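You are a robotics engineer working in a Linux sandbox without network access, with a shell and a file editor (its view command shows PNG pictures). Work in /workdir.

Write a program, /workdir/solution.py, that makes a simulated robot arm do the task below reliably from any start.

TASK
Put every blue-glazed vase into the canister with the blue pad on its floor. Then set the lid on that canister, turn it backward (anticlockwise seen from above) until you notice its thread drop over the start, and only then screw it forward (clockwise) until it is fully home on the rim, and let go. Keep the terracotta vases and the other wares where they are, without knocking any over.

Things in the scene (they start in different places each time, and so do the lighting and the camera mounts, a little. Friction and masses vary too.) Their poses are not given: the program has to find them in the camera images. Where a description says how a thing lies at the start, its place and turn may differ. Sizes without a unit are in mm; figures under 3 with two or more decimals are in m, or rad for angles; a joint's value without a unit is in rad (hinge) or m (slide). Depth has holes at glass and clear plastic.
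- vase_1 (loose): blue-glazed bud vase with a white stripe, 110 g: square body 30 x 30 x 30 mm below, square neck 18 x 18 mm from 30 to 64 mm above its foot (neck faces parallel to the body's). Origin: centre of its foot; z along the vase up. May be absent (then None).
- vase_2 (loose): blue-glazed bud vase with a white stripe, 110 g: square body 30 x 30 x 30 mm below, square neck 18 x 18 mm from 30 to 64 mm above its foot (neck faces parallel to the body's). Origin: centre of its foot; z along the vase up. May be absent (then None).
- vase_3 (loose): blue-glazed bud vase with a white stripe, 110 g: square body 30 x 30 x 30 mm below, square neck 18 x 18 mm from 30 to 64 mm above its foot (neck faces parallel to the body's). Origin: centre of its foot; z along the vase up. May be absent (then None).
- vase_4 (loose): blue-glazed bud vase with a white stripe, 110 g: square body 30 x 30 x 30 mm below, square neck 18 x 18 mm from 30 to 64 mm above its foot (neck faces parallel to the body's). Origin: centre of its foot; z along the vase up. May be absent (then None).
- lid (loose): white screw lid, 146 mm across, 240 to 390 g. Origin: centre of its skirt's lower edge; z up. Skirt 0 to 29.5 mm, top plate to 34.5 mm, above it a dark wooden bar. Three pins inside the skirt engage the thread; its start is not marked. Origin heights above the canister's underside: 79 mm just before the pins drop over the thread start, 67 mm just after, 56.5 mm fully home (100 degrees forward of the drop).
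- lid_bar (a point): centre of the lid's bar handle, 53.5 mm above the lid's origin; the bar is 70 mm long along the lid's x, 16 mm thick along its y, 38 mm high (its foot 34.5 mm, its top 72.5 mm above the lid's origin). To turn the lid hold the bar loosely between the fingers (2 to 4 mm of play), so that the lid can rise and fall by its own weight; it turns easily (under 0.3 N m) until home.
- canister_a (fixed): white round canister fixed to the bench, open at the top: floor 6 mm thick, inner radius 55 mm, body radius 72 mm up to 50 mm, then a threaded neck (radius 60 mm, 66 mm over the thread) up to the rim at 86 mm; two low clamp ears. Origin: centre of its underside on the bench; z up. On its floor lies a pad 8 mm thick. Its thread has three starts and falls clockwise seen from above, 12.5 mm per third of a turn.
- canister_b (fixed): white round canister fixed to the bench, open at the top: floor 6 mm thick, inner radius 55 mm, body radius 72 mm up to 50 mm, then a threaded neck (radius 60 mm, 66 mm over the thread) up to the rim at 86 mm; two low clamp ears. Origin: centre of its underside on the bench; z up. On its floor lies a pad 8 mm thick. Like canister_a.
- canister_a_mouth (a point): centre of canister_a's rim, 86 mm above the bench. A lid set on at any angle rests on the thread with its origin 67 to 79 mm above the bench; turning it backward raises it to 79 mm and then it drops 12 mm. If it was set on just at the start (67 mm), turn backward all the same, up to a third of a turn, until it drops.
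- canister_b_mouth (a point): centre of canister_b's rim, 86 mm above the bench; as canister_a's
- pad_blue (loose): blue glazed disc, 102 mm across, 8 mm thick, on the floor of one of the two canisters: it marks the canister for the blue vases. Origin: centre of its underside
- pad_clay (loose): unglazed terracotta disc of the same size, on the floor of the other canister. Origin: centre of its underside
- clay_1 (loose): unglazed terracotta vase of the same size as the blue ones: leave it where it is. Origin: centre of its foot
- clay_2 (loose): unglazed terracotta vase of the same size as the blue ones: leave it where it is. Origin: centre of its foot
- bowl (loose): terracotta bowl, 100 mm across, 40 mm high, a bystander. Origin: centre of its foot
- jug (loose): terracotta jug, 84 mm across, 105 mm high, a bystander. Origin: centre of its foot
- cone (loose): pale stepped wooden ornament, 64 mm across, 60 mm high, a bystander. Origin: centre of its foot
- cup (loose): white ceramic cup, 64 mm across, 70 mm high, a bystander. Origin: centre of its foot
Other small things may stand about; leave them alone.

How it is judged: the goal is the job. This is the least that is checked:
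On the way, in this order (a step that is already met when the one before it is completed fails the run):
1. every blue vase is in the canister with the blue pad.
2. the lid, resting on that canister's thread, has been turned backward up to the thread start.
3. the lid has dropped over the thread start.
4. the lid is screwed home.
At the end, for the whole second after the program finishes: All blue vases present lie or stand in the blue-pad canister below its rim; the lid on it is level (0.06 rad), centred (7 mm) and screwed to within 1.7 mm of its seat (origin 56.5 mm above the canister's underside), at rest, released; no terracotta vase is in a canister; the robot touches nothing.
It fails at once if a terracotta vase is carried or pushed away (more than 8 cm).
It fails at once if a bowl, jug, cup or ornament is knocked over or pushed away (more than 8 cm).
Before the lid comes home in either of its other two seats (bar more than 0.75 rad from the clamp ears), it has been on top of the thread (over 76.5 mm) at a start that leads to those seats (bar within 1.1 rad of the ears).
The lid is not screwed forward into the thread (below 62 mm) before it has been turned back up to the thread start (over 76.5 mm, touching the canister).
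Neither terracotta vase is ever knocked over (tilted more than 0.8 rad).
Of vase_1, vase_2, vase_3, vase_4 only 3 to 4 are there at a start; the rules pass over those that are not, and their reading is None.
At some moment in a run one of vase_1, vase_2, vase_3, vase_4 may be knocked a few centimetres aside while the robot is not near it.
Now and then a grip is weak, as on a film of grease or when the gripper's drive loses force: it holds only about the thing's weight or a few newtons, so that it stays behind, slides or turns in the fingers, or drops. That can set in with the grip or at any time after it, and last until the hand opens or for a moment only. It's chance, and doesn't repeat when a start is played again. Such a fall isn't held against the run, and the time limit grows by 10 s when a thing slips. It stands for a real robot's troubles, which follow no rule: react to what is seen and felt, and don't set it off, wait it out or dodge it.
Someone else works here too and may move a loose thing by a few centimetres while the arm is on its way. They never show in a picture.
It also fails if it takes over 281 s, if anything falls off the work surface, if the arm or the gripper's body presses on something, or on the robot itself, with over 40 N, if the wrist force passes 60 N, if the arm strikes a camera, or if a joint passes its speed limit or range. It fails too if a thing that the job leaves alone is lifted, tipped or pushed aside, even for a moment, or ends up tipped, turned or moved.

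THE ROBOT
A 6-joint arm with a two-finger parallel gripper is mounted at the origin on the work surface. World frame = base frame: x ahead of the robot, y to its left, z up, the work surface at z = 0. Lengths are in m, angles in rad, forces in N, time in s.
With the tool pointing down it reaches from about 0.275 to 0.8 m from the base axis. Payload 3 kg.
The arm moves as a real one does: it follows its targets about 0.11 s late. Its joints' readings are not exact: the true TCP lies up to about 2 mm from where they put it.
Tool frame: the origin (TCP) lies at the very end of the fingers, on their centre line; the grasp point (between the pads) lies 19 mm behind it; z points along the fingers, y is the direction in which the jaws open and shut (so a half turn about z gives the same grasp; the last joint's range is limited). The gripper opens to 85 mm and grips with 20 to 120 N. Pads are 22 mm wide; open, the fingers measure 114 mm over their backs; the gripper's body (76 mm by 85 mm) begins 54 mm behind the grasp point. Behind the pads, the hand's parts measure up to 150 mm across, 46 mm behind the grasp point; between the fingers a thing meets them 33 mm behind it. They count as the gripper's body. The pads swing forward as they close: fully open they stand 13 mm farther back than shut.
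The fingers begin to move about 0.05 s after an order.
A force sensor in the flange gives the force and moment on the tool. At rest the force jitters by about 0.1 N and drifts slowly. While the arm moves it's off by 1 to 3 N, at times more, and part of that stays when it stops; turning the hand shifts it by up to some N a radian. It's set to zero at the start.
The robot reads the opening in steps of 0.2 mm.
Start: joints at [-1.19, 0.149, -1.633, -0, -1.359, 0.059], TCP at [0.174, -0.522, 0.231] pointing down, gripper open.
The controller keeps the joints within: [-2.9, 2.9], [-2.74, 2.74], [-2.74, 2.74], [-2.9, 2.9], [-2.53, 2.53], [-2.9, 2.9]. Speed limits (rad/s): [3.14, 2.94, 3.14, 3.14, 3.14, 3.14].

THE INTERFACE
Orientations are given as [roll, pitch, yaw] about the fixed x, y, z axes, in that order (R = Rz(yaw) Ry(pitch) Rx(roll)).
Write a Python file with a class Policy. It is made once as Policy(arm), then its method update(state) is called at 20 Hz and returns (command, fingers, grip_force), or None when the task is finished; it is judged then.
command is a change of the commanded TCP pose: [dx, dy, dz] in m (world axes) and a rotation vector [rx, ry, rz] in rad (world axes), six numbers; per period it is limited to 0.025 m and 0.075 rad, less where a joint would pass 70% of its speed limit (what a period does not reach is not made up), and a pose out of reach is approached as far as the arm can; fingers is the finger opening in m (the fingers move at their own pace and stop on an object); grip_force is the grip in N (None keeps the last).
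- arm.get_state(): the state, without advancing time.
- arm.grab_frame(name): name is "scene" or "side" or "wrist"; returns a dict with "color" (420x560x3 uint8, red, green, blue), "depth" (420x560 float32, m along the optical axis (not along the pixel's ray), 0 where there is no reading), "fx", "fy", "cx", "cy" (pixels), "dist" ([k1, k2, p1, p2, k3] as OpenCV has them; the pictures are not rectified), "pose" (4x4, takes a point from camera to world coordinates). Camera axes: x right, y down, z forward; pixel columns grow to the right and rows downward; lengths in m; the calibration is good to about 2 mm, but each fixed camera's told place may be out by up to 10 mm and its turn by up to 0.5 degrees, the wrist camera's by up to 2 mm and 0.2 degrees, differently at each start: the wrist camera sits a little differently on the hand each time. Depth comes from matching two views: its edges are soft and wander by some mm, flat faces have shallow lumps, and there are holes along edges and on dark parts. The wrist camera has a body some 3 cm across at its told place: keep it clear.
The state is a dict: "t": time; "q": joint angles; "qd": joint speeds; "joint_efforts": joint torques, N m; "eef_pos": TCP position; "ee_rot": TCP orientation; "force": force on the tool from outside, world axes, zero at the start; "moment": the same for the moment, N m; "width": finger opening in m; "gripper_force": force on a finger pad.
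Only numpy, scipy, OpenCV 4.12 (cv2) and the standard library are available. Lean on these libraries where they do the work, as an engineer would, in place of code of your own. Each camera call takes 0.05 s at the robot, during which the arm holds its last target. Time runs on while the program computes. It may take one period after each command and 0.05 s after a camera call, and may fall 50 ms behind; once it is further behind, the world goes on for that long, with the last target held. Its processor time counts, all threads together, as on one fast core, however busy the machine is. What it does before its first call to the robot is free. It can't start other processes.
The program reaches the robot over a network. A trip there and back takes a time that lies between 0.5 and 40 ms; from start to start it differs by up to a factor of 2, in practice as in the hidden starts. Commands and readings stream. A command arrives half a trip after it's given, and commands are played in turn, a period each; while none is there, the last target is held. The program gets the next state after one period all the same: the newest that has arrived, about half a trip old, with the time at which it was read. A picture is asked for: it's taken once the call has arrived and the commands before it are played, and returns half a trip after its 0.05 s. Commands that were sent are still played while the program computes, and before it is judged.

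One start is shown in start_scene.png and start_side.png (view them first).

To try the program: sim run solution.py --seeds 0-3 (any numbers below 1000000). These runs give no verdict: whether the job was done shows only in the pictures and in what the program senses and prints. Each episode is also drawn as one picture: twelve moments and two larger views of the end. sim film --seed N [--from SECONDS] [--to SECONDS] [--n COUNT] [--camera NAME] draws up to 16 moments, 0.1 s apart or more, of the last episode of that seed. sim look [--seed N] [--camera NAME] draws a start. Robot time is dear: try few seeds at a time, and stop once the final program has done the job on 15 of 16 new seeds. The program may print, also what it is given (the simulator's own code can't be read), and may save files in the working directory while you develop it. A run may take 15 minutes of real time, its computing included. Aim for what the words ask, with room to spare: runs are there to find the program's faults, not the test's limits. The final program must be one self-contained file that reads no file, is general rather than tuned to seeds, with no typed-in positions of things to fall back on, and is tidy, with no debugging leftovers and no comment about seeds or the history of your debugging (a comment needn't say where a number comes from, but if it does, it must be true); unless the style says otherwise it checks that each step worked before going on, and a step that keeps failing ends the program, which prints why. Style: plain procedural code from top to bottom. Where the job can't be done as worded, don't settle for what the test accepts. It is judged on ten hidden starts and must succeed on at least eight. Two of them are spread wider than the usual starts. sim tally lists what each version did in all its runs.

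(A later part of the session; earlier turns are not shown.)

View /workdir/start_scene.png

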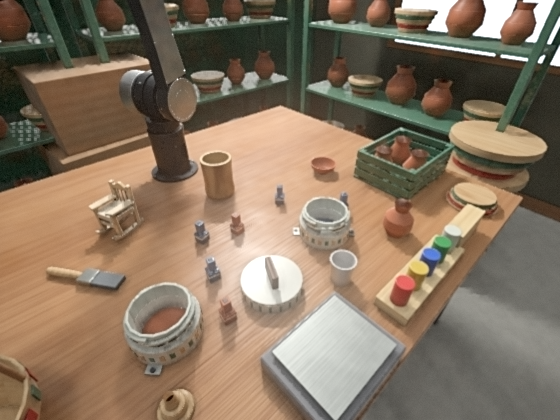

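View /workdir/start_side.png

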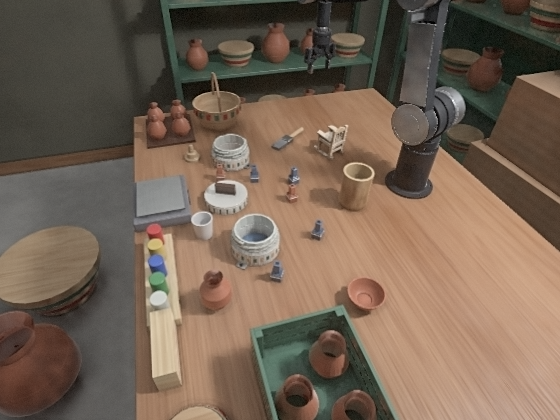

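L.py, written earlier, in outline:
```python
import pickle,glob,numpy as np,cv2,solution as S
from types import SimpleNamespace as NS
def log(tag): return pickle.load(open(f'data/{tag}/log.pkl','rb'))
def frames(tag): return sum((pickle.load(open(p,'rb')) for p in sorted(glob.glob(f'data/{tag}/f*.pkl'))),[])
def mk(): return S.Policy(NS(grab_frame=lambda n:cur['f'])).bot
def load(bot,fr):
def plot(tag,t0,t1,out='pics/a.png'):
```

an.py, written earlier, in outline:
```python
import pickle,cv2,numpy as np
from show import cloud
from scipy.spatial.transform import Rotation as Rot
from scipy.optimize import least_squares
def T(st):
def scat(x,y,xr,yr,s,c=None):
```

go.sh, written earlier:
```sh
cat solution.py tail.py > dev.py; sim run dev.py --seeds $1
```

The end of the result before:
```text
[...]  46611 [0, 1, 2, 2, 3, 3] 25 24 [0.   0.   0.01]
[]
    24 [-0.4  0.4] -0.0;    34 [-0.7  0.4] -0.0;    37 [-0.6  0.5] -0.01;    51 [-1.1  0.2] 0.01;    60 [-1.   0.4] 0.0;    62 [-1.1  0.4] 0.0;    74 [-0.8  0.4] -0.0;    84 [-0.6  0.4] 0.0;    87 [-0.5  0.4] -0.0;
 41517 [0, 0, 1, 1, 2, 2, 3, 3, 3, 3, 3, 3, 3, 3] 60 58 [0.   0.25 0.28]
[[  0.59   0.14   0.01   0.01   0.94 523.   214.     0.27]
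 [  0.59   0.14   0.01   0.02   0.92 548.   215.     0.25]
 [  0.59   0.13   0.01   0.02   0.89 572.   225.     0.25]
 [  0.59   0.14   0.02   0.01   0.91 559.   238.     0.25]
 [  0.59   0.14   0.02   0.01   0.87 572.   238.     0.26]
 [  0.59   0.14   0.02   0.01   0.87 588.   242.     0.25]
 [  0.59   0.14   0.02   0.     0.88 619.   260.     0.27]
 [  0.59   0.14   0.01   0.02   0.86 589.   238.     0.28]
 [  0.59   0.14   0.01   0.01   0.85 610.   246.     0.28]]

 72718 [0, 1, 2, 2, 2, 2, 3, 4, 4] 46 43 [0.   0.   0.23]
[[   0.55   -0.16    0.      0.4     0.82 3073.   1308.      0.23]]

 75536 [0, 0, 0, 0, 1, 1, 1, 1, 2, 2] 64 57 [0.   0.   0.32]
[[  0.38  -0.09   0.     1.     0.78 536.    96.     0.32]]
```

```bash
cd /workdir; python3 -c "
from L import *
from an import scat
ims=[];bot=mk()
for tag in ('81885','46611'):
  for f in [f for f in frames(tag) if f[0]=='vase_in_hand' and f[2]['t']<30]:
    load(bot,f);P=S.to_tool(S.snapshot(bot,2).points,S.measured_pose(bot));P=P[abs(P[:,1])<.005]*1e3
    ims.append(scat(P[:,0],-P[:,2],(-30,50),(-70,30),4))
  print([(round(s['t'],1),round(s['gripper_force'])) for s,g,o in log(tag) if 24<s['t']<28.5 and s['gripper_force']<22])
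cv2.imwrite('pics/a.png',np.hstack(ims))"; sh go.sh 108-109
```

View /workdir/pics/a.png

```text
[(26.7, 11), (26.8, 9), (26.8, 8)]
[(27.2, 11), (27.3, 7)]
seed 108: ran (124.11 s, 2.42 s of it while the program computed)
  peaks (forces smoothed over 0.04 s; joint_speed as a share of its limit): {'wrist_N': 11.19, 'joint_speed': 0.51}; upsets: ['vase_1 was moved 27 mm at 19.2 s', 'vase_2 knocked at 53.9 s']
  printed:
    [ 17.7 s] 0 blue vases in the canister, 3 outside
    [ 35.2 s] 1 blue vases in the canister, 2 outside
    [ 53.2 s] 2 blue vases in the canister, 1 outside
    [ 70.7 s] 3 blue vases in the canister, 0 outside
    [ 83.5 s] 3 blue vases in the canister, 0 outside
    [ 85.7 s] the lid is 558.0 mm from the canister's axis, -0.0 mm high
    [ 91.4 s]   dbg lid in hand (array([-0.57,  0.15, 47.15]), array([0.002, 0.001, 1.   ])) w 0.015252
    [ 95.9 s]   dbg lid in hand (array([-0.75, -0.26, 47.14]), array([ 0.002, -0.002,  1.   ])) w 0.015252
    [100.8 s] the lid is 1.2 mm from the canister's axis, 75.1 mm high
    [107.2 s] the lid dropped from 79.3 to 67.5 mm after 57 degrees backward
    [120.4 s] the lid stops at 56.6 mm under 0.51 N m
    [122.6 s] the lid is 0.4 mm from the canister's axis, 56.5 mm high
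    [122.6 s] done: the vases are packed and the lid is home
    tag 46611 shift [ 0.78 -0.07 -0.  ]
seed 109: ran (126.05 s, 2.0 s of it while the program computed)
  peaks (forces smoothed over 0.04 s; joint_speed as a share of its limit): {'wrist_N': 13.52, 'joint_speed': 0.5}
  printed:
    [ 17.8 s] 0 blue vases in the canister, 3 outside
    [ 24.3 s]   dbg in hand [0. 0. 0.] 0.00 -> (array([-0.2,  0. ,  2.2]), np.float64(-0.01)) w 0.017112
    [ 35.3 s] 1 blue vases in the canister, 2 outside
    [ 52.2 s] 2 blue vases in the canister, 1 outside
    [ 68.8 s] 3 blue vases in the canister, 0 outside
    [ 82.1 s] 3 blue vases in the canister, 0 outside
    [ 83.5 s] the lid is 245.8 mm from the canister's axis, 0.1 mm high
    [ 87.9 s]   dbg lid in hand (array([-0.5 , -0.3 , 46.83]), array([-0.001,  0.003,  1.   ])) w 0.015252
    [ 90.8 s]   dbg lid in hand (array([-0.63, -0.31, 46.85]), array([-0.   ,  0.001,  1.   ])) w 0.015252
    [ 95.4 s] the lid is 0.5 mm from the canister's axis, 79.2 mm high
    [108.9 s] the lid dropped from 79.8 to 68.0 mm after 139 degrees backward
    [122.4 s] the lid stops at 57.1 mm under 0.51 N m
    [124.6 s] the lid is 1.0 mm from the canister's axis, 56.8 mm high
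    [124.6 s] done: the vases are packed and the lid is home
    tag 81885 shift [-1.01 -2.2  -0.  ]
seed 108 drawn, picture: /workdir/pics/film_38_108.png
seed 109 drawn, picture: /workdir/pics/film_38_109.png
2 run
```

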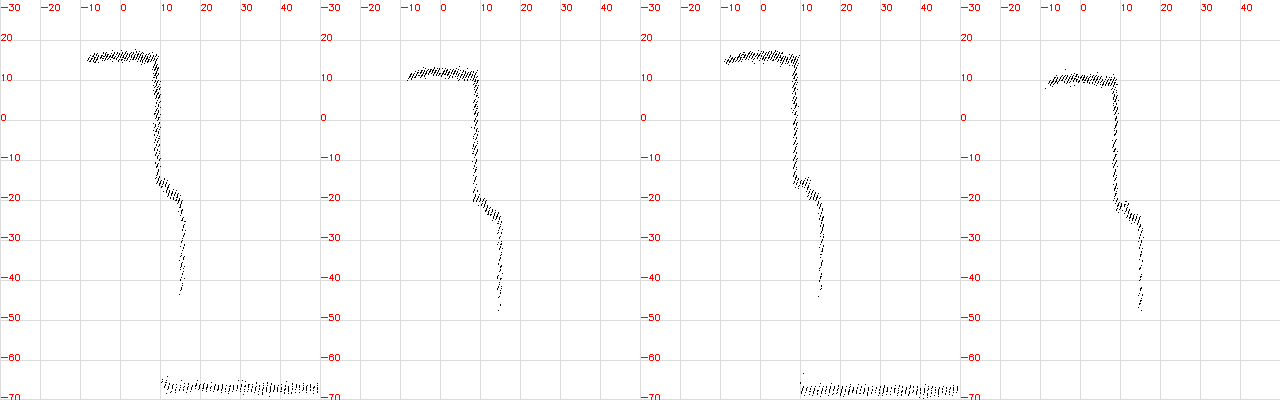

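```bash
cd /workdir; cat > mis.py <<'E'

_cs, _n = choose_slot, [0]
def choose_slot(c, P):
    import sys
    r = _cs(c, P)
    if sys._getframe(1).f_code.co_name == 'put_in_canister':
        _n[0] += 1
        if _n[0] == 2:
            away = np.array([c[0], c[1]]) - P[:, :2].mean(0); away /= np.linalg.norm(away)
            return np.r_[c + 0.010 * away, azimuth(away) + 0.15], 1
    return r
E
cat solution.py tail.py mis.py > devm.py; sim run devm.py --seeds 104 | tee /tmp/o | grep -v "lid"; T=$(grep -o "tag [0-9]*" /tmp/o | cut -d' ' -f2); python3 -c "
from L import *
sheet([f for f in frames('$T') if 44<f[2]['t']<112 and f[3][2]<.25][:20],'pics/c.png')"
```

View /workdir/pics/c.png

```text
seed 104: ran (158.93 s, 3.77 s of it while the program computed)
  peaks (forces smoothed over 0.04 s; joint_speed as a share of its limit): {'wrist_N': 12.22, 'joint_speed': 0.51}; upsets: ['vase_1 knocked at 29.1 s']
  printed:
    [ 18.6 s] 0 blue vases in the canister, 4 outside
    [ 35.2 s] 1 blue vases in the canister, 2 outside
    [ 53.0 s] 2 blue vases in the canister, 2 outside
    [ 53.0 s] moving a packed vase over to make room
    [ 62.8 s]   dbg in hand [-0.1  0.   0.3] -0.00 -> (array([-0.2,  0. ,  2.7]), np.float64(0.0)) w 0.017112
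    [ 69.0 s] 2 blue vases in the canister, 2 outside
    [ 85.7 s] 3 blue vases in the canister, 1 outside
    [104.2 s] 4 blue vases in the canister, 0 outside
    [117.4 s] 4 blue vases in the canister, 0 outside
    tag 67301 shift [0.38 0.03 0.  ]
seed 104 drawn, picture: /workdir/pics/film_39_104.png
1 run
```

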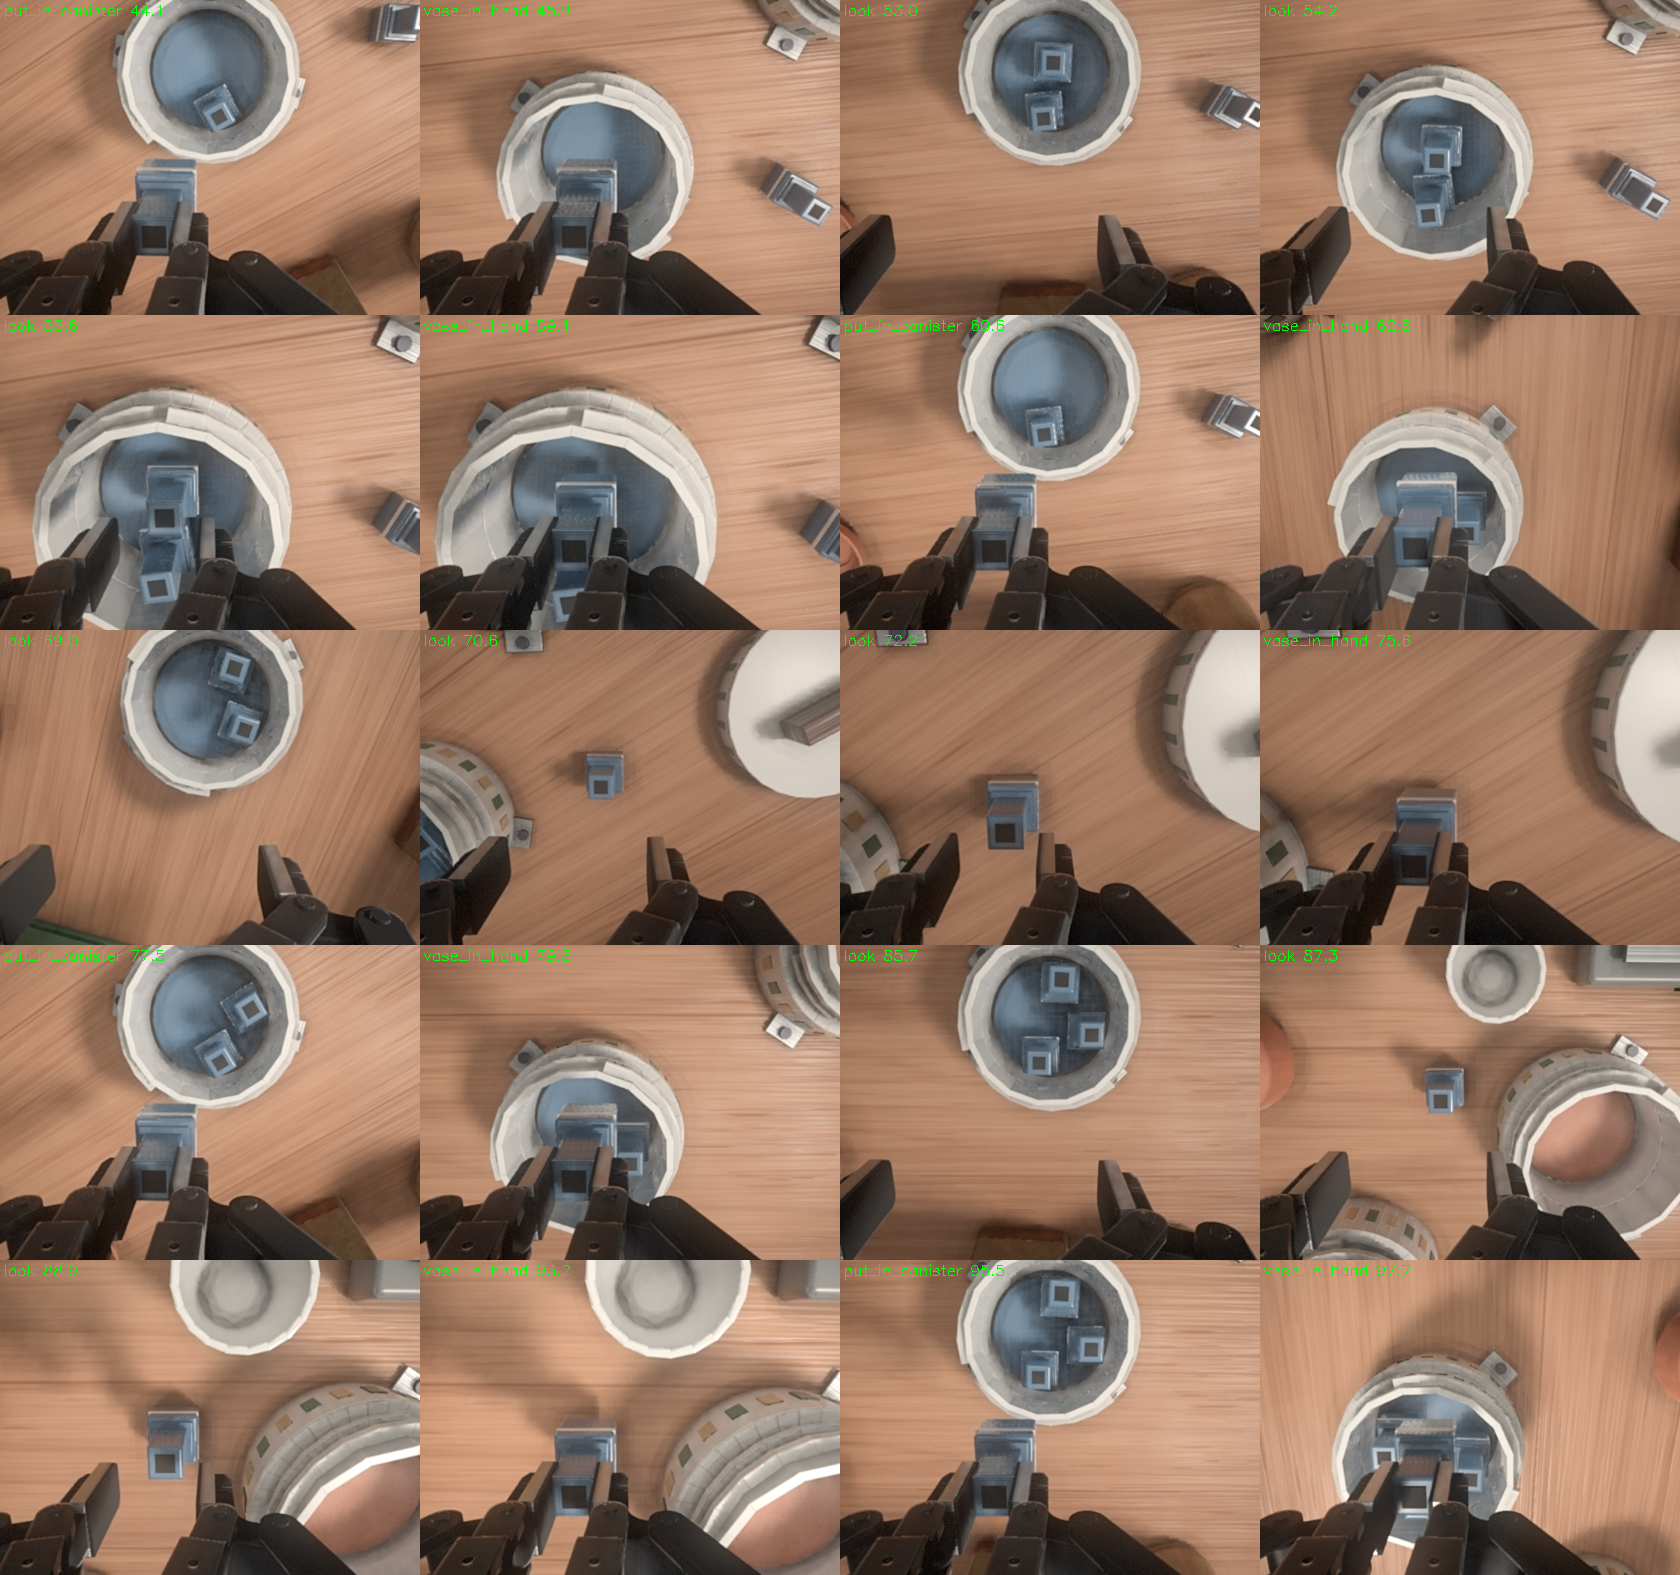

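```bash
cd /workdir; python3 -c "
from L import *
import os
for tag in sorted(os.listdir('data')):
    if '.' in tag: continue
    F=pickle.load(open(f'data/{tag}/f000.pkl','rb'))[:9];bot=mk()
    for f in F: load(bot,f);S.look(bot)
    V=S.find_vases(bot.points,bot.blue,np.array([9,9.]))
    o=[]
    for v in V:
        k=S.vase_distance(bot.points,v.foot,v.turn)<.004;o.append((int(bot.blue[k].sum()),round(float(bot.blue[k].mean()),2)))
    print(tag,o)
"; awk 'length>100{print NR": "length}' solution.py; grep -n "def choose_slot" -A8 solution.py; python3 - <<'E'
import ast,re
s=open('/workdir/solution.py').read()
for n in ast.parse(s).body:
    for name in ([n.name] if hasattr(n,'name') else [x.id for t in getattr(n,'targets',[]) for x in ast.walk(t) if isinstance(x,ast.Name)]):
        if len(re.findall(r'\b'+name+r'\b',s))<2: print('unused',name)
E
```

```text
18252 [(378, 0.35), (299, 0.28), (413, 0.37)]
35200 [(351, 0.27), (305, 0.26), (320, 0.26), (278, 0.35)]
40566 [(201, 0.17), (337, 0.28), (268, 0.25)]
41517 [(511, 0.44), (453, 0.41), (366, 0.54), (357, 0.5)]
46611 [(522, 0.44), (477, 0.42), (439, 0.39)]
5328 [(407, 0.36), (479, 0.38), (363, 0.54)]
61979 [(327, 0.25), (221, 0.22), (368, 0.31), (287, 0.26)]
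67301 [(131, 0.11), (225, 0.21), (213, 0.19), (254, 0.39)]
72425 [(219, 0.19), (119, 0.12), (272, 0.3), (168, 0.18)]
72718 [(518, 0.48), (484, 0.52), (493, 0.44), (343, 0.5)]
75536 [(461, 0.41), (384, 0.39), (431, 0.51), (326, 0.5)]
81885 [(492, 0.42), (405, 0.53), (360, 0.58)]
90626 [(531, 0.51), (652, 0.59), (379, 0.5), (368, 0.58)]
440:def choose_slot(canister, contents):
441-    """A free place [x, y, yaw] for a vase and the fingers, and how many vases there is room for."""
442-    pitch, size = 0.0005, 321
443-    wall = INNER_RADIUS - np.hypot(*(np.indices((size, size)) - size // 2)) * pitch
444-
445-    def room(points, outline, places):
446-        free = np.ones((size, size), np.uint8)
447-        free[tuple(np.round((points[:, :2] - canister) / pitch).astype(int).T + size // 2)] = 0
448-        field = np.minimum(cv2.distanceTransform(free, cv2.DIST_L2, 5) * pitch, wall + 0.001)
unused Policy
```

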